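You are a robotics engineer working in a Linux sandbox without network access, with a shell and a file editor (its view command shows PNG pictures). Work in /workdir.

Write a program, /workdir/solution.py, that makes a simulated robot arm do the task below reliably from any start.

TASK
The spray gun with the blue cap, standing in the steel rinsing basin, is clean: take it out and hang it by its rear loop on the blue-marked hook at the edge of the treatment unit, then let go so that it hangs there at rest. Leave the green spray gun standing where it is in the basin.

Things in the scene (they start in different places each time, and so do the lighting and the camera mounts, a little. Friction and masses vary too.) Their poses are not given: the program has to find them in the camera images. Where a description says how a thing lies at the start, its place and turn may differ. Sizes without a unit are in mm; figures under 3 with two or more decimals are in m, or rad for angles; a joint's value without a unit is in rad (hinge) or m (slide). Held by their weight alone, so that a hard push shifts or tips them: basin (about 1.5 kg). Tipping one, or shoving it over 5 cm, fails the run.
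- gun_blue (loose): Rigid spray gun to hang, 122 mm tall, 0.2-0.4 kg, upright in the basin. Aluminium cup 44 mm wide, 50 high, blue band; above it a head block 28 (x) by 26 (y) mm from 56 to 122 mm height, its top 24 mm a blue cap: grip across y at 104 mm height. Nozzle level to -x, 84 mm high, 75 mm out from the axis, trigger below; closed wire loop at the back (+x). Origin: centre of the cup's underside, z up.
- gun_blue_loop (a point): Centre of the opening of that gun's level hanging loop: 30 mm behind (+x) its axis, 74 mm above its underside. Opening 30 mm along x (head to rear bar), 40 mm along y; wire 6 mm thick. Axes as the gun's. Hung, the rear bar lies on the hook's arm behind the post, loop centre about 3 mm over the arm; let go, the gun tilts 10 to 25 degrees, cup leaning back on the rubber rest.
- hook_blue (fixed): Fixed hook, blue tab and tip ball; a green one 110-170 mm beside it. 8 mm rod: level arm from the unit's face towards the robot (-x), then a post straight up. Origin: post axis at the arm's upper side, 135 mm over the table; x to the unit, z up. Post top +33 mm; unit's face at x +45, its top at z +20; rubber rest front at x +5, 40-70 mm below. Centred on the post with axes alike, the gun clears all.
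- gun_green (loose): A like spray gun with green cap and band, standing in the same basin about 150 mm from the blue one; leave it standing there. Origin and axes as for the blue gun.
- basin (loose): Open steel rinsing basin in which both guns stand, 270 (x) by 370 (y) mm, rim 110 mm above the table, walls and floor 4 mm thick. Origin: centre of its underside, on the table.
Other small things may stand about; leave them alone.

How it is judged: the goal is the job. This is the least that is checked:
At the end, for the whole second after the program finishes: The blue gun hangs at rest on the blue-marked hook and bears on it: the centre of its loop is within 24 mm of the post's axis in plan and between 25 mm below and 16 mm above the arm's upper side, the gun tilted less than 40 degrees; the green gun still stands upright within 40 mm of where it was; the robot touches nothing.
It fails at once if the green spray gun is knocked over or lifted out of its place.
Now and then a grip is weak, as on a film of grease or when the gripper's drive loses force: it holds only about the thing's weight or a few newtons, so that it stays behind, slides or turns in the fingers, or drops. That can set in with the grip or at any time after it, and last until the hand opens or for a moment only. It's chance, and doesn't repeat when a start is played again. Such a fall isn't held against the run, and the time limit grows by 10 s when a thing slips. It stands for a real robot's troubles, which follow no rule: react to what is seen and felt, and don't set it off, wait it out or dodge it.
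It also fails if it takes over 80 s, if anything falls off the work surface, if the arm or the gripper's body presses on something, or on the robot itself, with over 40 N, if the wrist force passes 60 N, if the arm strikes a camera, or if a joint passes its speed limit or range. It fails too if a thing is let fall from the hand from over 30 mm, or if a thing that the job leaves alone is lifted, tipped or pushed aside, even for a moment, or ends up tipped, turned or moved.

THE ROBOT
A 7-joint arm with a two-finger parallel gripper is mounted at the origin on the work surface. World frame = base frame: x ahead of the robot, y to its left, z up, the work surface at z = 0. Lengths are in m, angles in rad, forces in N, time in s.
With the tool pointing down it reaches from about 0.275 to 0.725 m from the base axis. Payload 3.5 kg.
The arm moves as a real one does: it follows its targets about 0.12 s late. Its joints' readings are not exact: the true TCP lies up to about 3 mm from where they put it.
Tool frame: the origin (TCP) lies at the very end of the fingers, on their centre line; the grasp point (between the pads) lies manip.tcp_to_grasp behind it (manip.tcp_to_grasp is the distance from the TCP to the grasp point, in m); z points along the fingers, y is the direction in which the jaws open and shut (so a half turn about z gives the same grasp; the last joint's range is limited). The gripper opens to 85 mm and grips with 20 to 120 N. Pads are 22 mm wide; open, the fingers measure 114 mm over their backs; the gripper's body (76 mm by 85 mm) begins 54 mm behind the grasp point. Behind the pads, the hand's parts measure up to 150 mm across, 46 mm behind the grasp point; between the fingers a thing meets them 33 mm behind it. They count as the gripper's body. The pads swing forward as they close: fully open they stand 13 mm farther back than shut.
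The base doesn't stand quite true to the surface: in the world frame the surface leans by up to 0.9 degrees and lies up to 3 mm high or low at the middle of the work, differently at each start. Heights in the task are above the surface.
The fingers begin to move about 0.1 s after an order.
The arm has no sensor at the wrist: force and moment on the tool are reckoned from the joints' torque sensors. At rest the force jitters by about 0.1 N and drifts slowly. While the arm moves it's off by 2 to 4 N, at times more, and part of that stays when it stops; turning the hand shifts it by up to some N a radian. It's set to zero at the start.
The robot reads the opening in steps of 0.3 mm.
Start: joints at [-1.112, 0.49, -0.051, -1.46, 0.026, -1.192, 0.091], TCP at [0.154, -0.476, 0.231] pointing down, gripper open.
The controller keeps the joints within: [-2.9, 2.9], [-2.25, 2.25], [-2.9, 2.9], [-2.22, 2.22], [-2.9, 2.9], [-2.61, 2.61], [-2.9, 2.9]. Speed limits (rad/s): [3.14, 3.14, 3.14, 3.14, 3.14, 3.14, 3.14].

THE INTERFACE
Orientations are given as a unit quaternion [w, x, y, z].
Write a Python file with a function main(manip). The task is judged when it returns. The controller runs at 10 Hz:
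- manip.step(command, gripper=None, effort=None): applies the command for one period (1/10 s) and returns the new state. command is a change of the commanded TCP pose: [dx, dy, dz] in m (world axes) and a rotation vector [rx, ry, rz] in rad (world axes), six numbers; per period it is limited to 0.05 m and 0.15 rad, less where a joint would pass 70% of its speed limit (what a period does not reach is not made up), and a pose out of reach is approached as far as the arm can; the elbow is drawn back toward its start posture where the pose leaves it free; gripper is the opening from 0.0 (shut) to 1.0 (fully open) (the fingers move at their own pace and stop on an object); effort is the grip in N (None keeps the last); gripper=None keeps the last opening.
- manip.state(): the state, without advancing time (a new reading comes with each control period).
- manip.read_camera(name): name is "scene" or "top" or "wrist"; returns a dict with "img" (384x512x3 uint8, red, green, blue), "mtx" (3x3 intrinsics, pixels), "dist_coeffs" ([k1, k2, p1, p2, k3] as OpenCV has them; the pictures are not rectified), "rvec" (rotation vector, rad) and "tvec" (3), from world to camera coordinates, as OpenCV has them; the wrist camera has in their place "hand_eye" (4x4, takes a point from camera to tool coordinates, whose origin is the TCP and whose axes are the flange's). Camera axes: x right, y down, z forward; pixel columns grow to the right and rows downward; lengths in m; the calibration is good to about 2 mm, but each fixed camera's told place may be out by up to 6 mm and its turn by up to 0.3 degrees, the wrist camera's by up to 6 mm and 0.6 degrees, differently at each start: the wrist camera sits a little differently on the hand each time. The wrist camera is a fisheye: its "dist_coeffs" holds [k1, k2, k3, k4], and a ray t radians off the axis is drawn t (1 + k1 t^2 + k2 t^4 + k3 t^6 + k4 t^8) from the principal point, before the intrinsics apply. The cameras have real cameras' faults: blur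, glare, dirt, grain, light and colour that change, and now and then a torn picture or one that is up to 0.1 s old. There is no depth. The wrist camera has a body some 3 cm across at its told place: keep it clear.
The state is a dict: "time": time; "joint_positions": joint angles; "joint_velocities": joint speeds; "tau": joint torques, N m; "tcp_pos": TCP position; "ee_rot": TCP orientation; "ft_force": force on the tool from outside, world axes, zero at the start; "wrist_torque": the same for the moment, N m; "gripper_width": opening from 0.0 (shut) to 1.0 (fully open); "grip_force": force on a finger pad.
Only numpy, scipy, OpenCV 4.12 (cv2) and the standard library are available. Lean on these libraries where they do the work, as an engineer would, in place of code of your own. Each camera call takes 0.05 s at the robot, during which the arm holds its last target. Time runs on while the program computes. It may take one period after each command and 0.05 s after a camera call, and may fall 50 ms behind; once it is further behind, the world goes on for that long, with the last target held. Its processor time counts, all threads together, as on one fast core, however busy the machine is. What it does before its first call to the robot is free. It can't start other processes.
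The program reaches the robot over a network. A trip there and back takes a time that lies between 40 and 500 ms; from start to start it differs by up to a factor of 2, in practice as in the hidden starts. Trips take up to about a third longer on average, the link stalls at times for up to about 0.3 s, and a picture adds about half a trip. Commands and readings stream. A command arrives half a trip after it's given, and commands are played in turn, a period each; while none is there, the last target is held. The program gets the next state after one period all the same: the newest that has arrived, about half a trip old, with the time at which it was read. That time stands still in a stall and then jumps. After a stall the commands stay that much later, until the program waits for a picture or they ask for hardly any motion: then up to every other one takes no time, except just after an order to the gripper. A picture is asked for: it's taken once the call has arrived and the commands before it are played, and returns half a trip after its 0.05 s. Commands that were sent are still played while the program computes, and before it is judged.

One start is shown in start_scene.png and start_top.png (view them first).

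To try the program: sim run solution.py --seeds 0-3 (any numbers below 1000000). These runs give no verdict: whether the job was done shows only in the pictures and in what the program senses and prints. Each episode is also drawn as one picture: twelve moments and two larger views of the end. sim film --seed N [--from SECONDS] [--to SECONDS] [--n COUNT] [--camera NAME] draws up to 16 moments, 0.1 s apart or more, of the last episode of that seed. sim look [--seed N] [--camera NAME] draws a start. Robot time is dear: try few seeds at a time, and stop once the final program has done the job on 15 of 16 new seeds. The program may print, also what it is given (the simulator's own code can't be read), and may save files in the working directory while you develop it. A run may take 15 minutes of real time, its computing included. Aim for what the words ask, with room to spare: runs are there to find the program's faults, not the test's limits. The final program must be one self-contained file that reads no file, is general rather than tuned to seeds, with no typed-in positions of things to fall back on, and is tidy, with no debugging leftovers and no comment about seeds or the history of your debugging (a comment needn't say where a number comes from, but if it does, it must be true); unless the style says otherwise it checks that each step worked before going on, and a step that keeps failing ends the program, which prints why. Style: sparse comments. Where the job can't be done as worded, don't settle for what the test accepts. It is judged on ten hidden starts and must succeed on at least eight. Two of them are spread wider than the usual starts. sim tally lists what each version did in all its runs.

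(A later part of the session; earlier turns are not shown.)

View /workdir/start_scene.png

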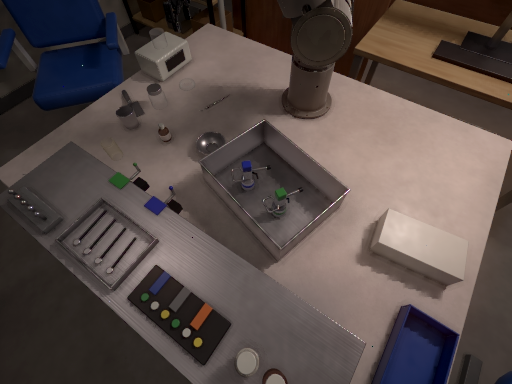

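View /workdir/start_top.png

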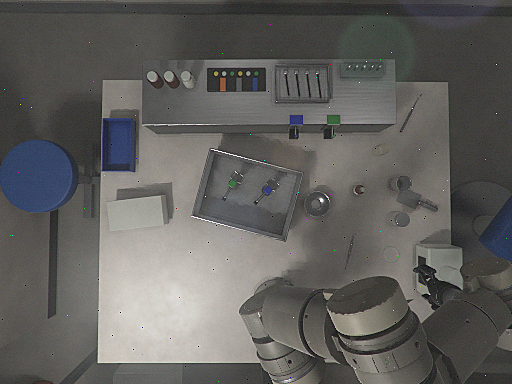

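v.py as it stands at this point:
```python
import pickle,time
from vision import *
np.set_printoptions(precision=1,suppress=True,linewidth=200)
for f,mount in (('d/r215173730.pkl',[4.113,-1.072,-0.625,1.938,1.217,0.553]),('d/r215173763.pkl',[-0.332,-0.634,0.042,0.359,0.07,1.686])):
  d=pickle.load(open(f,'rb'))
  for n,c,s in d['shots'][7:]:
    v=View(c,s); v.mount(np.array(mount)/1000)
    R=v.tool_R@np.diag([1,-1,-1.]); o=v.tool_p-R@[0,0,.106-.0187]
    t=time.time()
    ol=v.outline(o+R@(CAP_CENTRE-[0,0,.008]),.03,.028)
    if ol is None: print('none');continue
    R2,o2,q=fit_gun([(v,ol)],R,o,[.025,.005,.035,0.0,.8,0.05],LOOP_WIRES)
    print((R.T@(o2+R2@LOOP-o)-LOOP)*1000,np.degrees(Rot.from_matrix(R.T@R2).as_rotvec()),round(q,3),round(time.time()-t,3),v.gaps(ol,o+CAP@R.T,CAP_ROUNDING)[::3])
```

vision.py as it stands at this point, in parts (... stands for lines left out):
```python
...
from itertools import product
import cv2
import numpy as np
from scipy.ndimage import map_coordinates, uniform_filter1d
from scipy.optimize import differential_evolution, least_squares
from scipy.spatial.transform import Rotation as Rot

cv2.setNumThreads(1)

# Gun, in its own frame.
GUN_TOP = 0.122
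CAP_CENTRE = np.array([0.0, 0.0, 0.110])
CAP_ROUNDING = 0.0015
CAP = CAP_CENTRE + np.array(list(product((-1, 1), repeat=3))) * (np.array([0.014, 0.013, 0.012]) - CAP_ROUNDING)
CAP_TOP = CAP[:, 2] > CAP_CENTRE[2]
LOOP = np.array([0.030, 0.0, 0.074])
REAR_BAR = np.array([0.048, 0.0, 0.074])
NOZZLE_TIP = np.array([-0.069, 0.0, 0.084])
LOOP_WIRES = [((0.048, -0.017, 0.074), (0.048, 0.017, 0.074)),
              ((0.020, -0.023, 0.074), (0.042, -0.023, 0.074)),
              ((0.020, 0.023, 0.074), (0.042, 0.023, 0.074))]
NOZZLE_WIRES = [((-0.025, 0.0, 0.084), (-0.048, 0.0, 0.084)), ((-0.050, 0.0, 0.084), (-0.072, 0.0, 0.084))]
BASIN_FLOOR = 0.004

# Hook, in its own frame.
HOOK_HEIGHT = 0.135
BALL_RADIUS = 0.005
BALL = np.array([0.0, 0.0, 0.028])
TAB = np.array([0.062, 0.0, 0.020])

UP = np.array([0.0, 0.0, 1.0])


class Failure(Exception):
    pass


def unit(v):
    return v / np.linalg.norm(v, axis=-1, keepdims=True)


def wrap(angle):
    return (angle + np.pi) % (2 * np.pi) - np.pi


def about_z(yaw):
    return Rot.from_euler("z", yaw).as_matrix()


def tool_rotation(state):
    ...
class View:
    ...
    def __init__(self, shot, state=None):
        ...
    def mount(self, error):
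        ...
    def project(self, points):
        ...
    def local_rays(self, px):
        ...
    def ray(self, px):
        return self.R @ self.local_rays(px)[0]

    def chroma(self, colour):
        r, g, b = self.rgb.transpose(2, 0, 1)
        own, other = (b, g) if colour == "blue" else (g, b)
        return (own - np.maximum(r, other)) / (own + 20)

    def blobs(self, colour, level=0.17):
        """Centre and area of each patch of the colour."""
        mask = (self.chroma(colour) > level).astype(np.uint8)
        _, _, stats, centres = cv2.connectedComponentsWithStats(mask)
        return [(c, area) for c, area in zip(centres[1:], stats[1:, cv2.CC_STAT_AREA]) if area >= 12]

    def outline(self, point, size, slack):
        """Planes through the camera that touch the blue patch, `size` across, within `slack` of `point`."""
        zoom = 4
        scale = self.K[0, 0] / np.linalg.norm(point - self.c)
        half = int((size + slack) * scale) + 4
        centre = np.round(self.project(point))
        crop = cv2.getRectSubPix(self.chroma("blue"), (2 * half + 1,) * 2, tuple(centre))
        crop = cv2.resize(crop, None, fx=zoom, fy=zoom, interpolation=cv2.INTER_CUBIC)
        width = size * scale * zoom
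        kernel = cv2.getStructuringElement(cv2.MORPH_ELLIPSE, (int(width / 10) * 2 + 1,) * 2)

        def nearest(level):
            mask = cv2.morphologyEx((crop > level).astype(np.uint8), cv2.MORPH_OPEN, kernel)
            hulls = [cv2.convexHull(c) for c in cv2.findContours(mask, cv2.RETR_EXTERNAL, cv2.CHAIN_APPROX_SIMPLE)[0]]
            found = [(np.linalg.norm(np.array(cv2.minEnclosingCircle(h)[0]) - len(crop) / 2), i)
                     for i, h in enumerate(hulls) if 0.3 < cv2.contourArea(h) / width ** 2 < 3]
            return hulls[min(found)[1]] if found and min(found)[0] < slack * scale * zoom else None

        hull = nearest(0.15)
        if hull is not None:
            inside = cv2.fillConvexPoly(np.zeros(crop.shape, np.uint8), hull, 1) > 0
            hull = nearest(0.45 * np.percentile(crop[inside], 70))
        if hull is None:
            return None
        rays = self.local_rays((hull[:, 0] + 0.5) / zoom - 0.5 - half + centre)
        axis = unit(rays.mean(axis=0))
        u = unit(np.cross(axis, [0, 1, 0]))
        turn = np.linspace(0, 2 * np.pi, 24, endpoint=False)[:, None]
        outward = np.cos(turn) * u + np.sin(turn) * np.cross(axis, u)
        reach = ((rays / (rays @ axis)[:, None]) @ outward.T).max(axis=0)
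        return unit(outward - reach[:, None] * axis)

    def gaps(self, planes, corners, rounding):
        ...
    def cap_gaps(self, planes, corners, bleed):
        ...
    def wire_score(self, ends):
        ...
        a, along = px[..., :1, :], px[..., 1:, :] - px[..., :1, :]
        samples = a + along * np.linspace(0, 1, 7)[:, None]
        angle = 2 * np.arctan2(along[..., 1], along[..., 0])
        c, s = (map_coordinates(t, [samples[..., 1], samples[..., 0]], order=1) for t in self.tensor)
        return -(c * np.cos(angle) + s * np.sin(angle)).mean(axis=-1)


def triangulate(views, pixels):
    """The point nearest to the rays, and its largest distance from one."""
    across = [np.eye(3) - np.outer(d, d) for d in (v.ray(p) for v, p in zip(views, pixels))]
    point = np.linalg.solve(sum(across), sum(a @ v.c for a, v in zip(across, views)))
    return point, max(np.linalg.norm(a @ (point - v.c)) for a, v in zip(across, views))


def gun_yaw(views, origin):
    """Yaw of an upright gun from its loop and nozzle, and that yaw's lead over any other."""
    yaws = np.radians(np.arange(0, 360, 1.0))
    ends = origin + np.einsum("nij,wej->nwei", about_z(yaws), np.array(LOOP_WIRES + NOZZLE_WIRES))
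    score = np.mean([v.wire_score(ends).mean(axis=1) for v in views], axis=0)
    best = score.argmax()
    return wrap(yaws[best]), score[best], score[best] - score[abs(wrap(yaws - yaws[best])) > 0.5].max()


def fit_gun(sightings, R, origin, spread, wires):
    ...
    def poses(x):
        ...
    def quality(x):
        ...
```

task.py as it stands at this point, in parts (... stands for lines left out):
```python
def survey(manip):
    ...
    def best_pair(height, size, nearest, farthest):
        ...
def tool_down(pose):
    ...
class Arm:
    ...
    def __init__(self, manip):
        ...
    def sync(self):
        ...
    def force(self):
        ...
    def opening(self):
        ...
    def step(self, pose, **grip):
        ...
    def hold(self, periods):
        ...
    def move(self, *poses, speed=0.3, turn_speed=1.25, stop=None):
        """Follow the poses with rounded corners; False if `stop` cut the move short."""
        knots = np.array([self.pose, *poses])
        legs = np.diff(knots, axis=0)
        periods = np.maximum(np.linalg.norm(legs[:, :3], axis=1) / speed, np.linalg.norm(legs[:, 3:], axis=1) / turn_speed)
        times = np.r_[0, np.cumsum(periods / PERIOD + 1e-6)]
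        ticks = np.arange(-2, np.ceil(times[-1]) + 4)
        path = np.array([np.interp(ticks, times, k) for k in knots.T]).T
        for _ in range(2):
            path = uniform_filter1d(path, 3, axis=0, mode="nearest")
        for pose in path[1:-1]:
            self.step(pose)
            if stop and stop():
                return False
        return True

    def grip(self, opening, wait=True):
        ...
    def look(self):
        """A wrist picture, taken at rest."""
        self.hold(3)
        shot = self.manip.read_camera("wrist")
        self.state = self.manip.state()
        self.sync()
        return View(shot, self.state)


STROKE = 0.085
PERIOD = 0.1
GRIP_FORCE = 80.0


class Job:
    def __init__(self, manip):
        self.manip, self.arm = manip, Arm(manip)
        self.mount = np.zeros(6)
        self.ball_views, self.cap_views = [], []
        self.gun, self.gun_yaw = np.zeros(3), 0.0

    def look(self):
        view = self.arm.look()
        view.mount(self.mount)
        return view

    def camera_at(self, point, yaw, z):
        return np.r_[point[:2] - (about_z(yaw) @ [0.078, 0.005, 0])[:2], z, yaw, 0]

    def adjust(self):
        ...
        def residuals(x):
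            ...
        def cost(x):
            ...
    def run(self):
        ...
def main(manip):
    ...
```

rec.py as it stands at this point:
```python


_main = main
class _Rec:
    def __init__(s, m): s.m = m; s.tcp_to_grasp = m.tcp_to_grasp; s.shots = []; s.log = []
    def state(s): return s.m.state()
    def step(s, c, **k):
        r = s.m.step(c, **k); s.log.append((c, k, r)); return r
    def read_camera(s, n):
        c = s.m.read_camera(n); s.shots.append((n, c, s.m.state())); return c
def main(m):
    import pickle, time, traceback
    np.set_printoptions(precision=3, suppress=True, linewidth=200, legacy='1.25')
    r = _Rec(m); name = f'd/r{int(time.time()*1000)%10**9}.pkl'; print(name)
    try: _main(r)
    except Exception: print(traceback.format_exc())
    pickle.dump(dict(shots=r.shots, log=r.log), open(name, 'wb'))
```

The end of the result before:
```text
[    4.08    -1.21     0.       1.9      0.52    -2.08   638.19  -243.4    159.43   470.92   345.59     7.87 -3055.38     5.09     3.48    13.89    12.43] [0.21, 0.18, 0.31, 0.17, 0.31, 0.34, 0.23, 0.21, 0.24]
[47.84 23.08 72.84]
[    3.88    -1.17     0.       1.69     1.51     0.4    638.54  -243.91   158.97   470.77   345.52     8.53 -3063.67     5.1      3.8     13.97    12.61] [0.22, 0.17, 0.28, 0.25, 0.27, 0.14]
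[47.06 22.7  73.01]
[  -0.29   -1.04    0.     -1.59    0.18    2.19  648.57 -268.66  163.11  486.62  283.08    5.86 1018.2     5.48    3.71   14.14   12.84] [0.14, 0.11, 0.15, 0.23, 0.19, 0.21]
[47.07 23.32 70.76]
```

```bash
cd /workdir; sed -i 's/CAP_ROUNDING = 0.0015/CAP_ROUNDING = 0.0036/; s/\[0.014, 0.013, 0.012\]/[0.014, 0.0127, 0.012]/; s/CAP_CENTRE = np.array(\[0.0, 0.0, 0.110\])/CAP_CENTRE = np.array([0.0, 0.0, 0.1115])/; s/((0.048, -0.017, 0.074), (0.048, 0.017, 0.074))/((0.0473, -0.016, 0.074), (0.0473, 0.016, 0.074))/; s/0.042, -0.023/0.040, -0.023/; s/0.042, 0.023/0.040, 0.023/; s/BALL_RADIUS = 0.005/BALL_RADIUS = 0.0052/' vision.py; python3 v.py
```

```text
[-1.2 -0.3 -0.6] [ 0.   0.3 -0.5] 0.448 0.12 [-0.4  0.8  0.4  1.   0.6 -0.4 -0.5 -0.2]
[-0.3 -0.2  0. ] [ 0.   1.4 -1.1] 0.445 0.115 [-0.8  0.1 -0.4  0.1  0.1  0.5 -0.4 -0.5]
[-0.1 -1.1 -0.4] [ 0.   0.7 -2.4] 0.415 0.125 [-0.5 -0.1 -0.4 -0.1  0.1  0.7  0.3 -0.2]
[-1.5 -0.9 -2. ] [ 0.   2.1 -2. ] 0.383 0.119 [-0.7  0.1 -0.1  0.1  0.1  0.8  0.5  0. ]
[-1.3 -0.9 -1.4] [ 0.   2.  -2.3] 0.371 0.114 [-0.5  0.1 -0.1  0.1  0.1  0.7  0.5 -0.2]
[-9.   2.9 -3.3] [ -0.6 -23.1  -2.8] 0.32 0.149 [-4.7  4.5  9.4 13.1  8.6  5.6 -3.3 -5.8]
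[32.9  3.5 -1.3] [ -0.2 -45.8  -0.5] -0.074 0.145 [ -0.6 -15.2 -22.1  -5.9  12.6  35.6  36.1  25. ]
[-0.1 -1.4  0.8] [ 0.   0.6 -1.6] 0.485 0.117 [ 0.9  1.2 -0.3 -0.1 -1.4 -0.7 -0.6  0. ]
[  0.3   0.3 -13.2] [ 0.   2.2 -0.1] 0.433 0.111 [ 0.1 -4.8 -7.9 -3.2  1.7  8.9 10.3  7.4]
none
none
none
none
none
```

```bash
cd /workdir; python3 - <<'E'
s=open('vision.py').read()
s=s.replace('''UP = np.array([0.0, 0.0, 1.0])
''','''# Robot.
PERIOD = 0.1
STROKE = 0.085
JAWS_OPEN = 0.056
GRIP_FORCE = 55.0
GRIP_HEIGHT = 0.106
CARRY_LIFT = 0.145
CAMERA_OFFSET = 0.078
TIME_LIMIT = 80.0

UP = np.array([0.0, 0.0, 1.0])
FLIP = np.diag([1.0, -1.0, -1.0])
''')
s=s.replace("GUN_TOP = 0.122\n","").replace("REAR_BAR = np.array([0.048, 0.0, 0.074])\n","").replace("NOZZLE_TIP = np.array([-0.069, 0.0, 0.084])\n","")
s=s.replace("return wrap(yaws[best]), score[best], score[best] -","return wrap(yaws[best]), score[best] -")
s=s.replace('''class Failure(Exception):
    pass
''','''class Failure(Exception):
    """The job cannot go on."""


class Retry(Exception):
    """A step did not work, and the gun must be picked up again."""


class Dropped(Retry):
    """The gun is no longer where it was last seen."""
''')
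open('vision.py','w').write(s)
E
cat > task.py <<'E'


def colour_marks(views, colour, level=0.17):
    """Place and size of each patch of the colour that both views show."""
    marks = []
    for (p, area), (q, _) in product(*(v.blobs(colour, level) for v in views)):
        point, miss = triangulate(views, (p, q))
        size = np.sqrt(area) * np.linalg.norm(point - views[0].c) / views[0].K[0, 0]
        if miss < 0.012 and 0.016 < size < 0.06:
            marks.append((point, size))
    return marks


def best_pair(blue, green, height, size, nearest, farthest):
    """The blue and the green mark that best fit a height, a size and a range of distances."""
    pairs = [(sum(abs(p[2] - height) + abs(s - size) for p, s in pair), pair[0][0], pair[1][0])
             for pair in product(blue, green)
             if nearest < np.linalg.norm(pair[0][0] - pair[1][0]) < farthest
             and all(abs(p[2] - height) < 0.025 and abs(s - size) < 0.013 for p, s in pair)]
    return min(pairs, key=lambda pair: pair[0])[1:] if pairs else None


def tool_down(pose):
    return Rot.from_euler("ZYX", pose[3:]).as_matrix() @ FLIP


def tool_pose(position, R, near_yaw):
    yaw, pitch, roll = Rot.from_matrix(R @ FLIP).as_euler("ZYX")
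    return np.r_[position, near_yaw + wrap(yaw - near_yaw), pitch, roll]


def upright(position, yaw):
    return np.r_[position, yaw, 0.0, 0.0]


def shifted(pose, offset):
    return pose + np.r_[offset, 0.0, 0.0, 0.0]


class Arm:
    """Moves the tool through poses (x, y, z, yaw, pitch, roll); with all angles zero it points down."""

    def __init__(self, manip):
        self.manip, self.state = manip, manip.state()
        self.pose = np.zeros(6)
        self.pose = self.measured()

    @property
    def time(self):
        return self.state["time"]

    @property
    def force(self):
        return np.array(self.state["ft_force"])

    @property
    def opening(self):
        return self.state["gripper_width"] * STROKE

    def measured(self):
        return tool_pose(self.state["tcp_pos"], tool_rotation(self.state), self.pose[3])

    def step(self, pose, **grip):
        turn = Rot.from_matrix(tool_down(pose) @ tool_down(self.pose).T).as_rotvec()
        self.state = self.manip.step(np.r_[pose[:3] - self.pose[:3], turn], **grip)
        self.pose = np.array(pose)

    def hold(self, periods):
        for _ in range(periods):
            self.step(self.pose)

    def move(self, *poses, speed=0.3, stop=None):
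        """Follow the poses with rounded corners; False if `stop` cut the move short."""
        knots = np.array([self.pose, *poses])
        legs = np.diff(knots, axis=0)
        seconds = np.maximum(np.linalg.norm(legs[:, :3], axis=1) / speed, np.linalg.norm(legs[:, 3:], axis=1) / 1.25)
        periods = np.r_[0, np.cumsum(seconds / PERIOD + 1e-6)]
        ticks = np.arange(-2, np.ceil(periods[-1]) + 4)
        path = np.array([np.interp(ticks, periods, k) for k in knots.T]).T
        for _ in range(2):
            path = uniform_filter1d(path, 3, axis=0, mode="nearest")
        for pose in path[1:-1]:
            last = self.pose
            self.step(pose)
            if stop and stop():
                self.step(pose + 0.5 * (pose - last))
                return False
        return True

    def pushed(self, limit):
        """A stop condition: the force has changed by over `limit` from now."""
        before = self.force
        return lambda: np.linalg.norm(self.force - before) > limit

    def arrive(self):
        """Wait until the readings show the tool at its target."""
        for _ in range(15):
            error = self.measured() - self.pose
            if np.linalg.norm(error[:3]) < 0.002 and np.linalg.norm(error[3:]) < 0.03:
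                return True
            self.hold(1)
        self.pose = self.measured()
        return False

    def order_jaws(self, opening):
        self.step(self.pose, gripper=opening / STROKE, effort=GRIP_FORCE)

    def open(self):
        self.order_jaws(JAWS_OPEN)
        for _ in range(25):
            if self.opening > JAWS_OPEN - 0.008:
                return
            self.hold(1)
        raise Failure("the gripper does not open")

    def close(self):
        self.order_jaws(0.0)
        pressing = 0
        for _ in range(25):
            self.hold(1)
            pressing += self.state["grip_force"] > 3
            if pressing >= 3 or self.opening < 0.005:
                return

    def empty(self):
        return self.opening < 0.015

    def weak(self):
        return self.state["grip_force"] < 0.5 * GRIP_FORCE

    def look(self):
        """A wrist picture, taken at rest."""
        self.hold(3)
        shot = self.manip.read_camera("wrist")
        self.state = self.manip.state()
        for _ in range(8):
            if np.abs(self.state["joint_velocities"]).max() < 0.03:
                break
            self.hold(1)
        self.pose = self.measured()
        return View(shot, self.state)


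class Job:
    def __init__(self, manip):
        self.manip, self.arm = manip, Arm(manip)
        self.tcp_height = GRIP_HEIGHT - manip.tcp_to_grasp
        self.mount = np.zeros(6)
        self.ball_sightings, self.cap_sightings = [], []
        self.gun = self.green = self.ball = self.hook_axes = self.hook_yaw = None
        self.gun_yaw = 0.0
        self.floor = BASIN_FLOOR

    def run(self):
        self.survey()
        self.measure_hook()
        dropped = False
        for _ in range(5):
            try:
                if dropped and self.recover():
                    return
                self.measure_gun()
                self.pick()
                self.carry()
                self.hang()
                return
            except Retry as trouble:
                print(f"{self.arm.time:.1f} s: {trouble}")
                dropped = isinstance(trouble, Dropped)
        raise Failure("five attempts failed")

    def look(self):
        view = self.arm.look()
        view.mount(self.mount)
        return view

    def sight(self, point, size, slack):
        """A picture and the outline in it of the blue thing near `point`, or None."""
        for _ in range(2):
            view = self.look()
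            outline = view.outline(point, size, slack)
            if outline is not None:
                return view, outline
        return None

    def camera_over(self, point, yaw, height):
        return upright(np.r_[point[:2], height] - CAMERA_OFFSET * about_z(yaw)[:, 0], yaw)

    @property
    def hook(self):
        return self.ball - BALL

    def survey(self):
        """Rough places of the guns and the hook, from the two fixed cameras."""
        for level in (0.17, 0.13, 0.21, 0.10):
            views = [View(self.manip.read_camera(name)) for name in ("top", "scene")]
            blue, green = (colour_marks(views, colour, level) for colour in ("blue", "green"))
            caps = best_pair(blue, green, BASIN_FLOOR + 0.114, 0.029, 0.05, 0.32)
            tabs = best_pair(blue, green, HOOK_HEIGHT + TAB[2], 0.044, 0.09, 0.20)
            if caps and tabs:
                break
        else:
            raise Failure("the fixed cameras do not show both guns and both hooks")
        across = tabs[0] - tabs[1]
        self.hook_yaw = np.arctan(-across[0] / across[1])
        self.hook_axes = about_z(self.hook_yaw)
        self.ball = tabs[0] + self.hook_axes @ (BALL - TAB)
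        self.gun, self.green = (np.r_[cap[:2], BASIN_FLOOR] for cap in caps)
        print('survey', level, self.gun, self.green, self.ball, self.hook_yaw) #DBG

    def adjust(self):
        """Fit the camera's mount, the hook's ball and the standing gun to all outlines; drop those that disagree."""
        start = np.r_[self.mount, self.ball, self.gun, 0, 0]
        corners = CAP @ about_z(self.gun_yaw).T
        sightings = self.ball_sightings + self.cap_sightings

        def gaps(x):
            for view, _ in sightings:
                view.mount(x[:6])
            return ([v.gaps(o, x[None, 6:9], BALL_RADIUS + x[12]) for v, o in self.ball_sightings]
                    + [v.cap_gaps(o, x[9:12] + corners, x[13]) for v, o in self.cap_sightings])

        def residuals(x):
            return np.r_[0.6 * np.concatenate(gaps(x)), x[:3] / 0.004, x[3:6] / 0.006, (x[6:12] - start[6:12]) / 0.03,
                         x[12:] / 0.0005, (x[8] - HOOK_HEIGHT - BALL[2]) / 0.004, (x[11] - self.floor) / 0.004]

        x = least_squares(residuals, start, x_scale=0.01, loss="soft_l1", max_nfev=15).x
        errors = [np.sqrt(np.mean(g ** 2)) for g in gaps(x)]
        print('adj', np.round(x*1000,1), np.round(errors,2)) #DBG
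        if max(errors) > 1.3:
            worst = sightings[int(np.argmax(errors))]
            self.ball_sightings = [s for s in self.ball_sightings if s is not worst]
            self.cap_sightings = [s for s in self.cap_sightings if s is not worst]
            if len(self.ball_sightings) >= 2:
                self.adjust()
        else:
            self.mount, self.ball, self.gun = x[:6], x[6:9], x[9:12]

    def measure_hook(self):
        self.arm.order_jaws(JAWS_OPEN)
        stations = ((-0.8, -0.07), (-0.4, 0.06), (0.7, 0.03), (0.0, -0.04), (0.3, 0.08), (-0.3, 0.0))
        for yaw, side in stations:
            self.arm.move(self.camera_over(self.ball + [0, side, 0], yaw, self.ball[2] + 0.055))
            sighting = self.sight(self.ball, 2 * BALL_RADIUS, 0.025)
            if sighting:
                self.ball_sightings.append(sighting)
            if len(self.ball_sightings) == 3:
                self.adjust()
            if len(self.ball_sightings) == 3:
                return
        raise Failure("the wrist camera cannot make out the hook's tip")

    def grasp_yaw(self):
        """The gun's yaw, taken the way round that suits the last joint."""
        middle = np.arctan2(self.gun[1], self.gun[0]) + 0.2
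        return middle + wrap(self.gun_yaw - middle)

    def measure_gun(self):
        """Look at the standing gun from straight above, then from where the grasp starts."""
        arm = self.arm
        self.cap_sightings = []
        far = np.linalg.norm(arm.pose[:2] - self.gun[:2]) > 0.1
        yaw = np.arctan2(self.gun[1], self.gun[0]) if far else arm.pose[3]
        above = self.camera_over(self.gun, yaw, self.gun[2] + (0.165 if far else 0.185))
        way = 0.8 * above + 0.2 * arm.pose if far else arm.pose.copy()
        way[2] = max(arm.pose[2], above[2])
        arm.move(way, above)
        for _ in range(4):
            sighting = self.sight(self.gun + CAP_CENTRE, 0.028, 0.03)
            if sighting is None:
                raise Dropped("the gun is not where it should stand")
            self.cap_sightings.append(sighting)
            if len(self.cap_sightings) == 1:
                view, outline = sighting
                towards = -view.R @ outline.mean(axis=0)
                self.gun = view.c + towards * (self.gun[2] + CAP_CENTRE[2] + 0.008 - view.c[2]) / towards[2]
                self.gun[2] = self.floor
            self.gun_yaw, lead = gun_yaw([v for v, _ in self.cap_sightings], self.gun)
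            self.adjust()
            if len(self.ball_sightings) < 2:
                raise Failure("the pictures of the hook and the gun disagree")
            if self.cap_sightings:
                self.gun_yaw, lead = gun_yaw([v for v, _ in self.cap_sightings], self.gun)
            print('yaw', arm.time, self.gun_yaw, lead) #DBG
            ready = upright(self.gun + 0.148 * UP, arm.pose[3] + wrap(self.gun_yaw - arm.pose[3]))
            if abs(ready[3] - self.grasp_yaw()) > 1 and abs(ready[3] - arm.pose[3]) > 0.1:
                ready[3] = self.grasp_yaw()
            aligned = abs(ready[3] - arm.pose[3]) < 0.2 and np.linalg.norm(ready[:2] - arm.pose[:2]) < 0.012
            if len(self.cap_sightings) >= 2 and lead > 0.06 and aligned:
                return
            arm.move(ready)
        raise Dropped("the gun does not look upright")

    def gun_in_hand(self):
        """Axes and origin of the held gun, and the shift of its loop from where the grasp put it."""
        for _ in range(3):
            view = self.look()
            if self.arm.empty():
                raise Dropped("the gun fell out of the hand")
            R = view.tool_R @ FLIP
            origin = view.tool_p - R @ (self.tcp_height * UP)
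            outline = view.outline(origin + R @ (CAP_CENTRE - 0.008 * UP), 0.028, 0.028)
            if outline is None:
                continue
            seen_R, seen, quality = fit_gun([(view, outline)], R, origin, [0.025, 0.005, 0.036, 0, 0.8, 0.05], LOOP_WIRES)
            shift = R.T @ (seen + seen_R @ LOOP - origin) - LOOP
            pitch = Rot.from_matrix(R.T @ seen_R).as_rotvec()[1]
            print('hand', self.arm.time, np.round(shift*1000,1), round(np.degrees(pitch),1), round(quality,3), round(self.arm.state['grip_force']), round(self.arm.opening*1000,1), self.arm.force) #DBG
            if quality > 0.12:
                if np.linalg.norm(shift) < 0.004 and abs(pitch) < 0.07:
                    return np.zeros(3), 0.0
                return shift * [1, 0, 1], pitch
        return None

    def pick(self):
        """Grip the cap and lift a little; the gun must come along."""
        arm = self.arm
        yaw = arm.pose[3] + wrap(self.gun_yaw - arm.pose[3])
        grasp = upright(self.gun + self.tcp_height * UP, yaw)
        if not (arm.move(shifted(grasp, 0.045 * UP), grasp, speed=0.08, stop=arm.pushed(15)) and arm.arrive()):
            raise Retry("the hand did not reach the grasp")
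        for _ in range(3):
            arm.close()
            if not arm.weak() and abs(arm.opening - 0.026) < 0.004:
                break
            print(f"{arm.time:.1f} s: poor grip, {arm.state['grip_force']:.0f} N at {arm.opening * 1000:.0f} mm")
            arm.open()
        else:
            raise Retry("no firm grip on the gun")
        arm.move(shifted(grasp, 0.014 * UP), speed=0.06)
        held = self.gun_in_hand()
        if held is None or arm.weak() or np.linalg.norm(held[0]) > 0.006 or abs(held[1]) > 0.12:
            self.set_down(held)
            raise Retry("the grip did not hold")

    def set_down(self, held):
        """Stand the gun back where it was, allowing for how it has slipped, and let go."""
        arm = self.arm
        shift, pitch = held or (np.zeros(3), 0.0)
        target = self.tool_for(self.gun + 0.001 * UP, arm.pose[3], shift, pitch)
        if target[2] < arm.pose[2] - 0.04:
            arm.move(shifted(target, 0.02 * UP), speed=0.12, stop=arm.pushed(12))
        arm.move(target, speed=0.04, stop=arm.pushed(12))
        arm.open()

    def tool_for(self, origin, yaw, shift, pitch):
        """The tool pose that holds the gun upright with its origin at `origin`."""
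        pose = np.r_[origin, yaw, -pitch, 0.0]
        loop = origin + about_z(yaw) @ LOOP
        pose[:3] = loop - tool_down(pose) @ FLIP @ (LOOP + shift - self.tcp_height * UP)
        return pose

    def hanging_origin(self):
        """Slightly short of centred, so that the post clears the cup and the rear bar alike."""
        return self.hook + self.hook_axes @ ([-0.003, 0.0, 0.0035] - LOOP)

    def carry(self):
        """Lift over the rim and go round the green gun to just above the hook."""
        arm = self.arm
        start = arm.pose.copy()
        start[2] = self.gun[2] + self.tcp_height + CARRY_LIFT
        hover = self.tool_for(self.hanging_origin() + self.hook_axes @ [-0.012, 0, 0.078], self.hook_yaw, np.zeros(3), 0.0)
        front = shifted(hover, self.hook_axes @ [-0.05, 0, 0])
        route = [start, front, hover]

        span = np.linalg.norm(front[:2] - start[:2])
        along = np.r_[front[:2] - start[:2], 0] / span
        across = np.cross(UP, along)
        ahead, aside = (self.green - start[:3]) @ along, (self.green - start[:3]) @ across
        if 0 < ahead < span and abs(aside) < 0.08:
            detour = start + (front - start) * ahead / span
            options = [shifted(detour, (aside + side) * across) for side in (-0.1, 0.1)]
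            options = [p for p in options if (p[:3] - self.hook) @ self.hook_axes[:, 0] < -0.05]
            route.insert(1, min(options, key=lambda p: np.linalg.norm(p - detour), default=detour))

        if not arm.move(start, speed=0.2, stop=arm.weak) and not arm.empty():
            held = self.gun_in_hand()
            if arm.weak():
                self.set_down(held)
                raise Retry("the grip went weak")
        if not arm.move(*route, speed=0.25, stop=arm.empty):
            raise Dropped("the gun fell out of the hand")

    def hang(self):
        """Lower the loop over the post on to the arm, let go and check."""
        arm = self.arm
        held = self.gun_in_hand() or (np.zeros(3), 0.0)
        for _ in range(3):
            target = self.tool_for(self.hanging_origin(), self.hook_yaw, *held)
            arm.move(shifted(target, 0.05 * UP), shifted(target, 0.012 * UP), speed=0.08, stop=arm.pushed(12)) \
                and arm.move(target, speed=0.03, stop=arm.pushed(10))
            held = self.gun_in_hand() or held
            miss = self.hook_axes.T @ (arm.pose - self.tool_for(self.hanging_origin(), self.hook_yaw, *held))[:3]
            print('miss', miss*1000, arm.force) #DBG
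            if np.linalg.norm(miss[:2]) < 0.009 and -0.012 < miss[2] < 0.008:
                break
            print(f"{arm.time:.1f} s: the loop is not seated on the hook")
            arm.move(shifted(arm.pose, max(0.055 - miss[2], 0.01) * UP), speed=0.08)
            held = self.gun_in_hand() or held
        else:
            raise Failure("the loop does not go over the post")
        arm.open()
        arm.hold(4)
        arm.move(upright(arm.pose[:3] + 0.06 * UP, self.hook_yaw), speed=0.1)
        if not (self.hangs() or self.hangs()):
            raise Dropped("the gun does not hang on the hook")

    def hangs(self):
        R = self.hook_axes @ Rot.from_euler("y", -0.3).as_matrix()
        origin = self.hook + self.hook_axes @ [-0.003, 0, -0.002] - R @ LOOP
        view = self.look()
        outline = view.outline(origin + R @ CAP_CENTRE, 0.028, 0.03)
        if outline is None:
            return False
        R, origin, quality = fit_gun([(view, outline)], R, origin, [0.03, 0.035, 0.025, 0.4, 0.35, 0.5], LOOP_WIRES)
        loop = self.hook_axes.T @ (origin + R @ LOOP - self.hook)
        print('hangs', self.arm.time, np.round(loop*1000,1), np.degrees(np.arccos(R[2, 2])), quality) #DBG
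        return quality > 0.1 and np.linalg.norm(loop[:2]) < 0.022 and abs(loop[2]) < 0.02

    def recover(self):
        self.arm.move(shifted(self.arm.pose, 0.03 * UP)); self.look(); self.manip.read_camera('scene'); self.manip.read_camera('top')
        raise Failure("dropped")


def main(manip):
    try:
        Job(manip).run()
        print("The blue gun hangs on the blue hook.")
    except Failure as failure:
        print(f"Stopped: {failure}")
E
cat vision.py task.py rec.py > run.py; sim run run.py --seeds 10-13
```

```text
seed 10: ran (33.79 s, 0.27 s of it while the program computed)
  peaks (forces smoothed over 0.04 s; joint_speed as a share of its limit): {'wrist_N': 6.77, 'joint_speed': 0.46}
  printed:
    d/r215532485.pkl
    survey 0.17 [0.426 0.207 0.004] [0.483 0.35  0.004] [ 0.666 -0.059  0.155] -0.025318200882468733
    adj [  4.3   3.4  -2.1  -1.3   1.4   3.  667.5 -56.6 160.8 426.5 206.7   4.   -0.    0. ] [0.19 0.27 0.28]
    adj [  4.3   3.4  -1.8  -1.3   1.4   3.  667.5 -56.6 160.5 427.1 206.4   4.4  -0.    0.1] [0.19 0.27 0.28 0.22]
    yaw 11.5083 -2.4958208303518905 0.37250116003380274
    adj [  4.1   3.6  -2.7  -1.3   1.2   3.  667.4 -56.8 161.6 427.  205.9   3.1  -0.    0.2] [0.23 0.26 0.31 0.27 0.14]
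    yaw 15.4833 -2.4958208303518905 0.3244431375319187
    hand 19.75 [1.6 0.4 3.7] 2.9 0.461 54 25.2 [-1.418  0.295 -3.57 ]
    hand 25.6 [ 1.7 -1.5  3.9] 2.7 0.445 54 25.2 [-0.399 -1.236 -4.697]
    hand 29.0 [ 0.7 -1.2  2.7] 1.9 0.447 54 25.2 [ 0.071 -0.492  1.262]
    miss [-2.309 -0.218 -5.779] [ 0.071 -0.492  1.262]
    hangs 32.2333 [-8.7 -1.4 -1.5] 24.387355641533546 0.35707592259516885
    The blue gun hangs on the blue hook.
seed 11: ran (6.87 s)
  peaks (forces smoothed over 0.04 s; joint_speed as a share of its limit): {'wrist_N': 0.06, 'joint_speed': 0.0}
  printed:
    d/r215532488.pkl
    Stopped: the fixed cameras do not show both guns and both hooks
seed 12: ran (33.2 s, 0.27 s of it while the program computed)
  peaks (forces smoothed over 0.04 s; joint_speed as a share of its limit): {'wrist_N': 6.06, 'joint_speed': 0.44}
  printed:
    d/r215532484.pkl
    survey 0.13 [0.511 0.289 0.004] [0.544 0.169 0.004] [ 0.659 -0.079  0.169] -0.05976164968350292
    adj [ -1.2  -0.    3.7   0.1  -0.5  -1.1 660.6 -81.8 166.8 511.1 289.1   4.   -0.1   0. ] [0.12 0.21 0.22]
    adj [ -1.2  -0.    3.8   0.1  -0.5  -1.2 660.6 -81.8 166.8 508.9 287.6   4.   -0.1   0. ] [0.12 0.2  0.22 0.23]
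    yaw 11.8833 -2.844886680750757 0.3721481744075601
    adj [ -1.5   0.3   2.7   0.3  -0.4  -1.3 660.4 -82.  168.1 508.9 287.1   3.   -0.1   0.1] [0.13 0.21 0.26 0.25 0.23]
    yaw 15.5167 -2.844886680750757 0.33371650124367513
    hand 19.7167 [-0.9 -0.6  0.2] 4.6 0.424 59 25.2 [-0.895  2.55  -3.498]
    hand 25.2167 [-0.1  0.4  0.3] 3.9 0.499 59 25.2 [-1.085  0.822 -2.415]
    hand 28.3333 [-0.9 -0.2 -0.7] 3.2 0.48 59 25.2 [-1.757  0.86  -2.082]
    miss [ 0.193 -0.193 -0.147] [-1.757  0.86  -2.082]
    hangs 31.6583 [-9.9  1.  -3.5] 24.961604200523656 0.272240816015904
    The blue gun hangs on the blue hook.
seed 13: ran (32.07 s, 0.28 s of it while the program computed)
  peaks (forces smoothed over 0.04 s; joint_speed as a share of its limit): {'wrist_N': 4.79, 'joint_speed': 0.43}
  printed:
    d/r215532484.pkl
    survey 0.17 [0.398 0.372 0.004] [0.446 0.209 0.004] [ 0.668 -0.173  0.171] -0.03634506324337411
    adj [  -0.2   -3.7    0.7    1.4   -0.1    0.8  668.4 -178.2  163.8  398.   372.4    4.    -0.1    0. ] [0.23 0.15 0.19]
    adj [  -0.2   -3.6    1.2    1.4   -0.1    0.9  668.4 -178.2  163.4  392.3  370.9    4.7   -0.1    0.2] [0.23 0.15 0.19 0.33]
    yaw 12.1667 0.2967059728390362 0.34051954211944724
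    adj [  -0.3   -3.7    1.7    1.3    0.1    0.5  668.4 -178.2  162.9  392.2  371.     5.8   -0.1    0.1] [0.23 0.15 0.19 0.33 0.18]
    yaw 13.9 0.3141592653589793 0.30575318387522776
    hand 18.4167 [0.6 0.5 2.2] 2.1 0.515 54 25.2 [ 2.354 -1.398 -2.847]
    hand 23.7083 [-0.6 -0.7  0.8] 2.3 0.478 54 25.2 [ 1.352 -0.993 -2.827]
    hand 27.2083 [-0.4 -0.   0.7] 1.3 0.45 54 25.2 [ 2.375 -0.02  -0.051]
    miss [-0.615  0.086 -0.721] [ 2.375 -0.02  -0.051]
    hangs 30.475 [-11.3   2.3  -8.1] 18.77302504646529 0.31684717904782056
    The blue gun hangs on the blue hook.
seed 10 drawn, picture: /workdir/pics/film_15_10.png
seed 12 drawn, picture: /workdir/pics/film_15_12.png
seed 13 drawn, picture: /workdir/pics/film_15_13.png
4 run
```

```bash
cd /workdir; sed -i "s|name = f'd/r{int(time.time()\*1000)%10\*\*9}.pkl'|name = f'd/r{time.time_ns()//1000%10**10}.pkl'|" rec.py; cat vision.py task.py > sol.py; cat > v.py <<'E'
import pickle,sys
from sol import *
np.set_printoptions(precision=3,suppress=True,linewidth=200)
d=pickle.load(open(sys.argv[1],'rb'))
V=[View(c) for n,c,s in d['shots'][:2]]
for l in (.17,.13):
  for col in ('blue','green'): print(l,col,colour_marks(V,col,l))
cv2.imwrite('m.png',np.vstack([np.hstack([v.img[:,:,::-1]]+[cv2.applyColorMap(np.clip(v.chroma(c)*400+40,0,255).astype(np.uint8),cv2.COLORMAP_JET) for c in ('blue','green')]) for v in V]))
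E
python3 v.py d/r215532488.pkl
```

View /workdir/m.png

```text
0.17 blue [(array([0.843, 0.043, 0.159]), np.float64(0.03390343820748938)), (array([ 0.7  , -0.08 ,  0.152]), np.float64(0.04293963652730612)), (array([0.443, 0.281, 0.108]), np.float64(0.02721446802807476)), (array([0.449, 0.292, 0.001]), np.float64(0.029686834977451605))]
0.17 green [(array([ 0.69 , -0.227,  0.155]), np.float64(0.04463481100874881))]
0.13 blue [(array([0.843, 0.043, 0.159]), np.float64(0.03509266581557401)), (array([ 0.7  , -0.08 ,  0.152]), np.float64(0.04457562714743724)), (array([0.443, 0.281, 0.109]), np.float64(0.030007905752562937)), (array([0.449, 0.291, 0.002]), np.float64(0.03272844533926448))]
0.13 green [(array([ 0.689, -0.228,  0.154]), np.float64(0.046846933587676366))]
```

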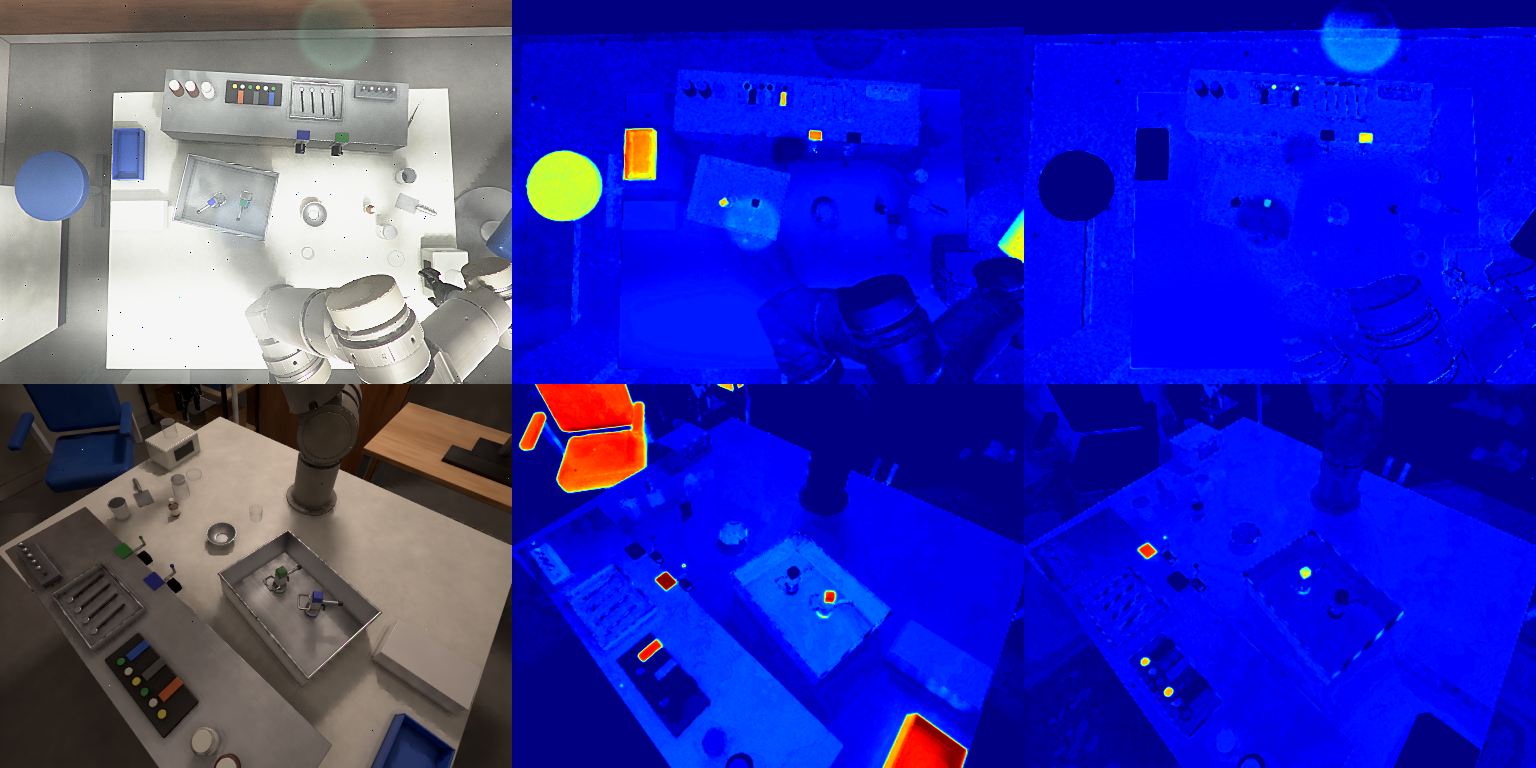

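```bash
cd /workdir; python3 - <<'E'
s=open('vision.py').read()
a=s.index("    def blobs("); b=s.index("    def outline(")
s=s[:a]+'''    def on_plane(self, direction, height):
        return self.c + direction * (height - self.c[2]) / direction[2]

    def blobs(self, colour):
        """Centre and angular size of each patch that has more of the colour than its surroundings."""
        chroma = np.clip(128 + 127 * self.chroma(colour), 0, 255).astype(np.uint8)
        excess = (chroma.astype(np.float32) - cv2.medianBlur(chroma, 61)) / 127
        peak = cv2.dilate(excess, np.ones((11, 11), np.uint8))
        _, _, stats, centres = cv2.connectedComponentsWithStats(((peak > 0.09) & (excess > 0.45 * peak)).astype(np.uint8))
        return [(self.ray(centre), np.sqrt(area) / self.K[0, 0]) for centre, (_, _, w, h, area) in zip(centres[1:], stats[1:])
                if max(16, 0.4 * max(w, h) ** 2) <= area]

'''+s[b:]
s=s.replace("def triangulate(views, pixels):","def triangulate(views, rays):").replace("for d in (v.ray(p) for v, p in zip(views, pixels))]","for d in rays]")
s=s.replace('''        crop = cv2.resize(crop, None''','''        crop = cv2.resize(crop - np.median(crop), None''')
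s=s.replace("hull = nearest(0.15)","hull = nearest(np.clip(0.4 * crop.max(), 0.05, 0.15))")
s=s.replace("Centre and angular size","Direction and angular size")
open('vision.py','w').write(s)
s=open('task.py').read()
a=s.index("def colour_marks("); b=s.index("def tool_down(")
s=s[:a]+'''def stereo_marks(views, blobs):
    """Place and size of each patch that both views show."""
    marks = []
    for (p, size), (q, _) in product(*blobs):
        point, miss = triangulate(views, (p, q))
        if miss < 0.012:
            marks.append((point, size * np.linalg.norm(point - views[0].c)))
    return marks


def rated_marks(views, blobs, height, size):
    """Misfit and place of the patches of about this height and size; those seen in one view only rank last."""
    marks = [(p, s, 0.0) for p, s in stereo_marks(views, blobs)]
    for view, found in zip(views, blobs):
        for ray, angle in found:
            point = view.on_plane(ray, height)
            marks.append((point, angle * np.linalg.norm(point - view.c), 0.04))
    return [(abs(p[2] - height) + abs(s - size) + doubt, p) for p, s, doubt in marks
            if abs(p[2] - height) < 0.025 and abs(s - size) < 0.3 * size and np.linalg.norm(p[:2]) < 0.9]


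def best_pair(blue, green, nearest, farthest):
    """Misfit and places of the best blue and green mark that lie a suitable distance apart."""
    pairs = [(a + b, p, q) for (a, p), (b, q) in product(blue, green) if nearest < np.linalg.norm(p - q) < farthest]
    return min(pairs, key=lambda pair: pair[0], default=None)


'''+s[b:]
a=s.index("        for level in (0.17"); b=s.index("        print('survey'")
s=s[:a]+'''        for tolerated in (0.06, 0.06, np.inf, np.inf):
            views = [View(self.manip.read_camera(name)) for name in ("top", "scene")]
            blobs = [[view.blobs(colour) for view in views] for colour in ("blue", "green")]
            tabs = best_pair(*(rated_marks(views, b, HOOK_HEIGHT + TAB[2], 0.044) for b in blobs), 0.095, 0.19)
            if tabs is None or tabs[0] > tolerated:
                continue
            across = tabs[1] - tabs[2]
            self.hook_yaw = np.arctan(-across[0] / across[1])
            self.hook_axes = about_z(self.hook_yaw)
            self.ball = tabs[1] + self.hook_axes @ (BALL - TAB)
            marks = (rated_marks(views, b, BASIN_FLOOR + 0.114, 0.029) for b in blobs)
            caps = best_pair(*([m for m in found if self.before_hook(m[1]) > 0] for found in marks), 0.05, 0.32)
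            if caps is not None and caps[0] <= tolerated:
                break
        else:
            raise Failure("the fixed cameras do not show both guns and both hooks")
        self.gun, self.green = (np.r_[cap[:2], BASIN_FLOOR] for cap in caps[1:])
'''+s[b:]
s=s.replace("print('survey', level,","print('survey', tabs[0], caps[0],")
s=s.replace('''    def survey(self)''','''    def before_hook(self, point):
        """How far a point lies on the robot's side of the posts."""
        return (self.hook - point[:3]) @ self.hook_axes[:, 0]

    def survey(self)''')
s=s.replace("(p[:3] - self.hook) @ self.hook_axes[:, 0] < -0.05","self.before_hook(p) > 0.05")
s=s.replace('''                towards = -view.R @ outline.mean(axis=0)
                self.gun = view.c + towards * (self.gun[2] + CAP_CENTRE[2] + 0.008 - view.c[2]) / towards[2]
                self.gun[2] = self.floor
''','''                cap = view.on_plane(view.R @ outline.mean(axis=0), self.floor + CAP_CENTRE[2])
                self.gun = np.r_[cap[:2], self.floor]
''')
s=s.replace("np.linalg.norm(shift) < 0.004 and abs(pitch) < 0.07","np.linalg.norm(shift) < 0.0055 and abs(pitch) < 0.11")
s=s.replace("np.linalg.norm(held[0]) > 0.006 or abs(held[1]) > 0.12","np.linalg.norm(held[0]) > 0.007 or abs(held[1]) > 0.14")
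open('task.py','w').write(s)
E
cat vision.py task.py > sol.py; cat > v.py <<'E'
import pickle,sys,glob,time
from sol import *
np.set_printoptions(precision=3,suppress=True,linewidth=200)
class M:
    tcp_to_grasp=.0187
    def __init__(s,d,blind=None): s.d=d; s.b=blind; s.n=0
    def state(s): return dict(tcp_pos=np.zeros(3),ee_rot=[0,1,0,0])
    def read_camera(s,n):
        s.n+=1; c=dict(s.d[n])
        if n==s.b: c['img']=c['img']*0+200
        return c
for f in sorted(glob.glob('d/[pr]*.pkl')):
    d=pickle.load(open(f,'rb'))
    if 'log' in d: d={n:c for n,c,s in d['shots'][:2]}
    for b in (None,'top','scene')[:int(sys.argv[1])]:
        m=M(d,b); t=time.time()
        try: Job(m).survey()
        except Failure as e: print(e)
    print(f,m.n,time.time()-t)
E
python3 v.py 3
```

```text
survey 0.005350625047460651 0.015733622375372153 [0.478 0.349 0.004] [0.538 0.205 0.004] [ 0.641 -0.24   0.16 ] -0.0675362663672856
survey 0.08222438174683191 0.0857600401554448 [0.471 0.35  0.004] [0.536 0.206 0.004] [ 0.638 -0.232  0.163] -0.06440409511474673
survey 0.08186908977212486 0.08212637776532483 [0.479 0.349 0.004] [0.54  0.203 0.004] [ 0.644 -0.242  0.163] -0.07189810896336188
d/p1799214717044.pkl 6 0.17113113403320312
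survey 0.004165430891271374 0.005323535151094568 [0.501 0.266 0.004] [0.468 0.146 0.004] [ 0.638 -0.197  0.164] -0.0517334056448053
the fixed cameras do not show both guns and both hooks
survey 0.08190679840786558 0.08128623636231253 [ 0.384 -0.129  0.004] [0.469 0.146 0.004] [ 0.637 -0.196  0.163] -0.05494995263945123
d/p1799214785178.pkl 6 0.10758733749389648
survey 0.010031825484005441 0.021672531210541614 [0.42  0.294 0.004] [0.444 0.181 0.004] [ 0.665 -0.104  0.158] -0.0132647915883819
survey 0.08208754156931024 0.08223326353381502 [0.429 0.294 0.004] [0.448 0.182 0.004] [ 0.667 -0.102  0.163] -0.013640218971508387
survey 0.0809989873853519 0.0810186729630047 [-0.121 -0.782  0.004] [-0.04  -0.551  0.004] [ 0.662 -0.102  0.163] -0.012918255810883562
d/p1799214785185.pkl 6 0.15595388412475586
survey 0.014625810071374284 0.011855596700044803 [0.488 0.283 0.004] [0.535 0.376 0.004] [ 0.649 -0.275  0.157] 0.015146765990206514
survey 0.0821930853547253 0.08712212992976234 [0.491 0.284 0.004] [0.536 0.378 0.004] [ 0.649 -0.268  0.163] 0.01653464581704386
survey 0.08291565977845805 0.08221657916189727 [0.488 0.28  0.004] [0.535 0.373 0.004] [ 0.649 -0.274  0.163] 0.013862299186521205
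d/p1799214786050.pkl 6 0.12207460403442383
survey 0.013118048082102249 0.007263869614585632 [0.465 0.235 0.004] [0.475 0.106 0.004] [ 0.665 -0.088  0.157] -0.04055173519721976
survey 0.08048322882500941 0.08208745632352463 [-0.367  0.225  0.004] [-0.171  0.439  0.004] [ 0.668 -0.086  0.163] -0.03853164424323748
survey 0.08218558477888074 0.08342468384898982 [0.333 0.019 0.004] [0.474 0.108 0.004] [ 0.661 -0.085  0.163] -0.04310814153737101
d/p1799214786606.pkl 6 0.09031248092651367
survey 0.010710687478793904 0.026610331345659093 [0.417 0.245 0.004] [0.464 0.073 0.004] [ 0.673 -0.079  0.157] 0.009265300040509409
survey 0.081812597612797 0.08304903797581822 [0.425 0.246 0.004] [0.472 0.078 0.004] [ 0.675 -0.077  0.163] 0.00988376133172063
survey 0.08041235262524432 0.08595523540413032 [0.418 0.244 0.004] [0.464 0.074 0.004] [ 0.67  -0.077  0.163] 0.008022106465638196
d/p1799214792220.pkl 6 0.13514065742492676
survey 0.0034908609774645175 0.007150221024884832 [0.57  0.305 0.004] [0.498 0.197 0.004] [ 0.652 -0.192  0.162] -0.043554454489576934
survey 0.08121187316303385 0.08529261877080165 [0.568 0.307 0.004] [0.496 0.199 0.004] [0.821 0.128 0.163] -0.8569205528416781
survey 0.0817765812833671 0.08276195872552672 [0.571 0.304 0.004] [0.499 0.194 0.004] [ 0.653 -0.193  0.163] -0.045831525276904594
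d/p1799214792417.pkl 6 0.12984108924865723
survey 0.01179975890303566 0.029707325774870817 [0.464 0.245 0.004] [0.494 0.331 0.004] [ 0.658 -0.085  0.169] 0.04800758545044645
survey 0.08103757578123696 0.08158037748368943 [0.456 0.245 0.004] [0.484 0.333 0.004] [ 0.654 -0.086  0.163] 0.04862843035000456
survey 0.08110354277341017 0.08243862386547474 [0.465 0.245 0.004] [0.495 0.332 0.004] [ 0.662 -0.088  0.163] 0.04843442794354421
d/p1799214793452.pkl 6 0.16822457313537598
survey 0.0042353994126590674 0.017042126586279644 [0.477 0.349 0.004] [0.54  0.205 0.004] [ 0.641 -0.24   0.16 ] -0.06542868065139479
survey 0.08220739640128119 0.08600642722928124 [0.471 0.35  0.004] [0.536 0.206 0.004] [ 0.638 -0.233  0.163] -0.06327298410134105
survey 0.08112832316426949 0.08276090135425386 [-0.085 -0.87   0.004] [-0.187 -0.814  0.004] [ 0.644 -0.242  0.163] -0.0684662803597065
d/r215173730.pkl 6 0.15711140632629395
survey 0.01436496315207706 0.012459181761014456 [0.488 0.283 0.004] [0.535 0.376 0.004] [ 0.649 -0.275  0.157] 0.01469277719064452
survey 0.0821930853547253 0.0871281582177109 [0.491 0.284 0.004] [0.536 0.378 0.004] [ 0.649 -0.268  0.163] 0.01653464581704386
survey 0.08274037266350219 0.08281735400148091 [0.488 0.28  0.004] [0.535 0.374 0.004] [ 0.649 -0.274  0.163] 0.01285814079212151
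d/r215173763.pkl 6 0.12692570686340332
survey 0.012199673079119025 0.005548268436594797 [0.511 0.289 0.004] [0.543 0.169 0.004] [ 0.659 -0.079  0.168] -0.05634535514518107
survey 0.08577135924310006 0.0819090370508673 [0.513 0.288 0.004] [0.543 0.167 0.004] [ 0.659 -0.084  0.163] -0.05183214437791073
survey 0.08146005833778172 0.08286136141317094 [0.511 0.29  0.004] [0.543 0.17  0.004] [ 0.66  -0.079  0.163] -0.06132549222294094
d/r215532484.pkl 6 0.12054181098937988
survey 0.015356988690572754 0.005694081362243895 [0.427 0.207 0.004] [0.483 0.35  0.004] [ 0.665 -0.06   0.155] -0.021168165956601086
survey 0.08115246517285143 0.0827243469450187 [0.617 0.424 0.004] [0.482 0.351 0.004] [ 0.667 -0.054  0.163] -0.023109508667231986
survey 0.08149638703628777 0.08423140855569272 [0.428 0.206 0.004] [0.483 0.349 0.004] [ 0.663 -0.059  0.163] -0.01815975606754309
d/r215532485.pkl 6 0.1271226406097412
survey 0.007625247818552033 0.024899613252696823 [0.444 0.281 0.004] [0.44  0.155 0.004] [ 0.639 -0.075  0.16 ] -0.07413073084509486
survey 0.08245532681327877 0.081793774783359 [0.45  0.281 0.004] [0.447 0.158 0.004] [ 0.641 -0.075  0.163] -0.0737969233758038
survey 0.08324001587216047 0.08463631976214978 [0.443 0.281 0.004] [0.438 0.156 0.004] [ 0.636 -0.074  0.163] -0.07432775806792133
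d/r215532488.pkl 6 0.1400928497314453
```

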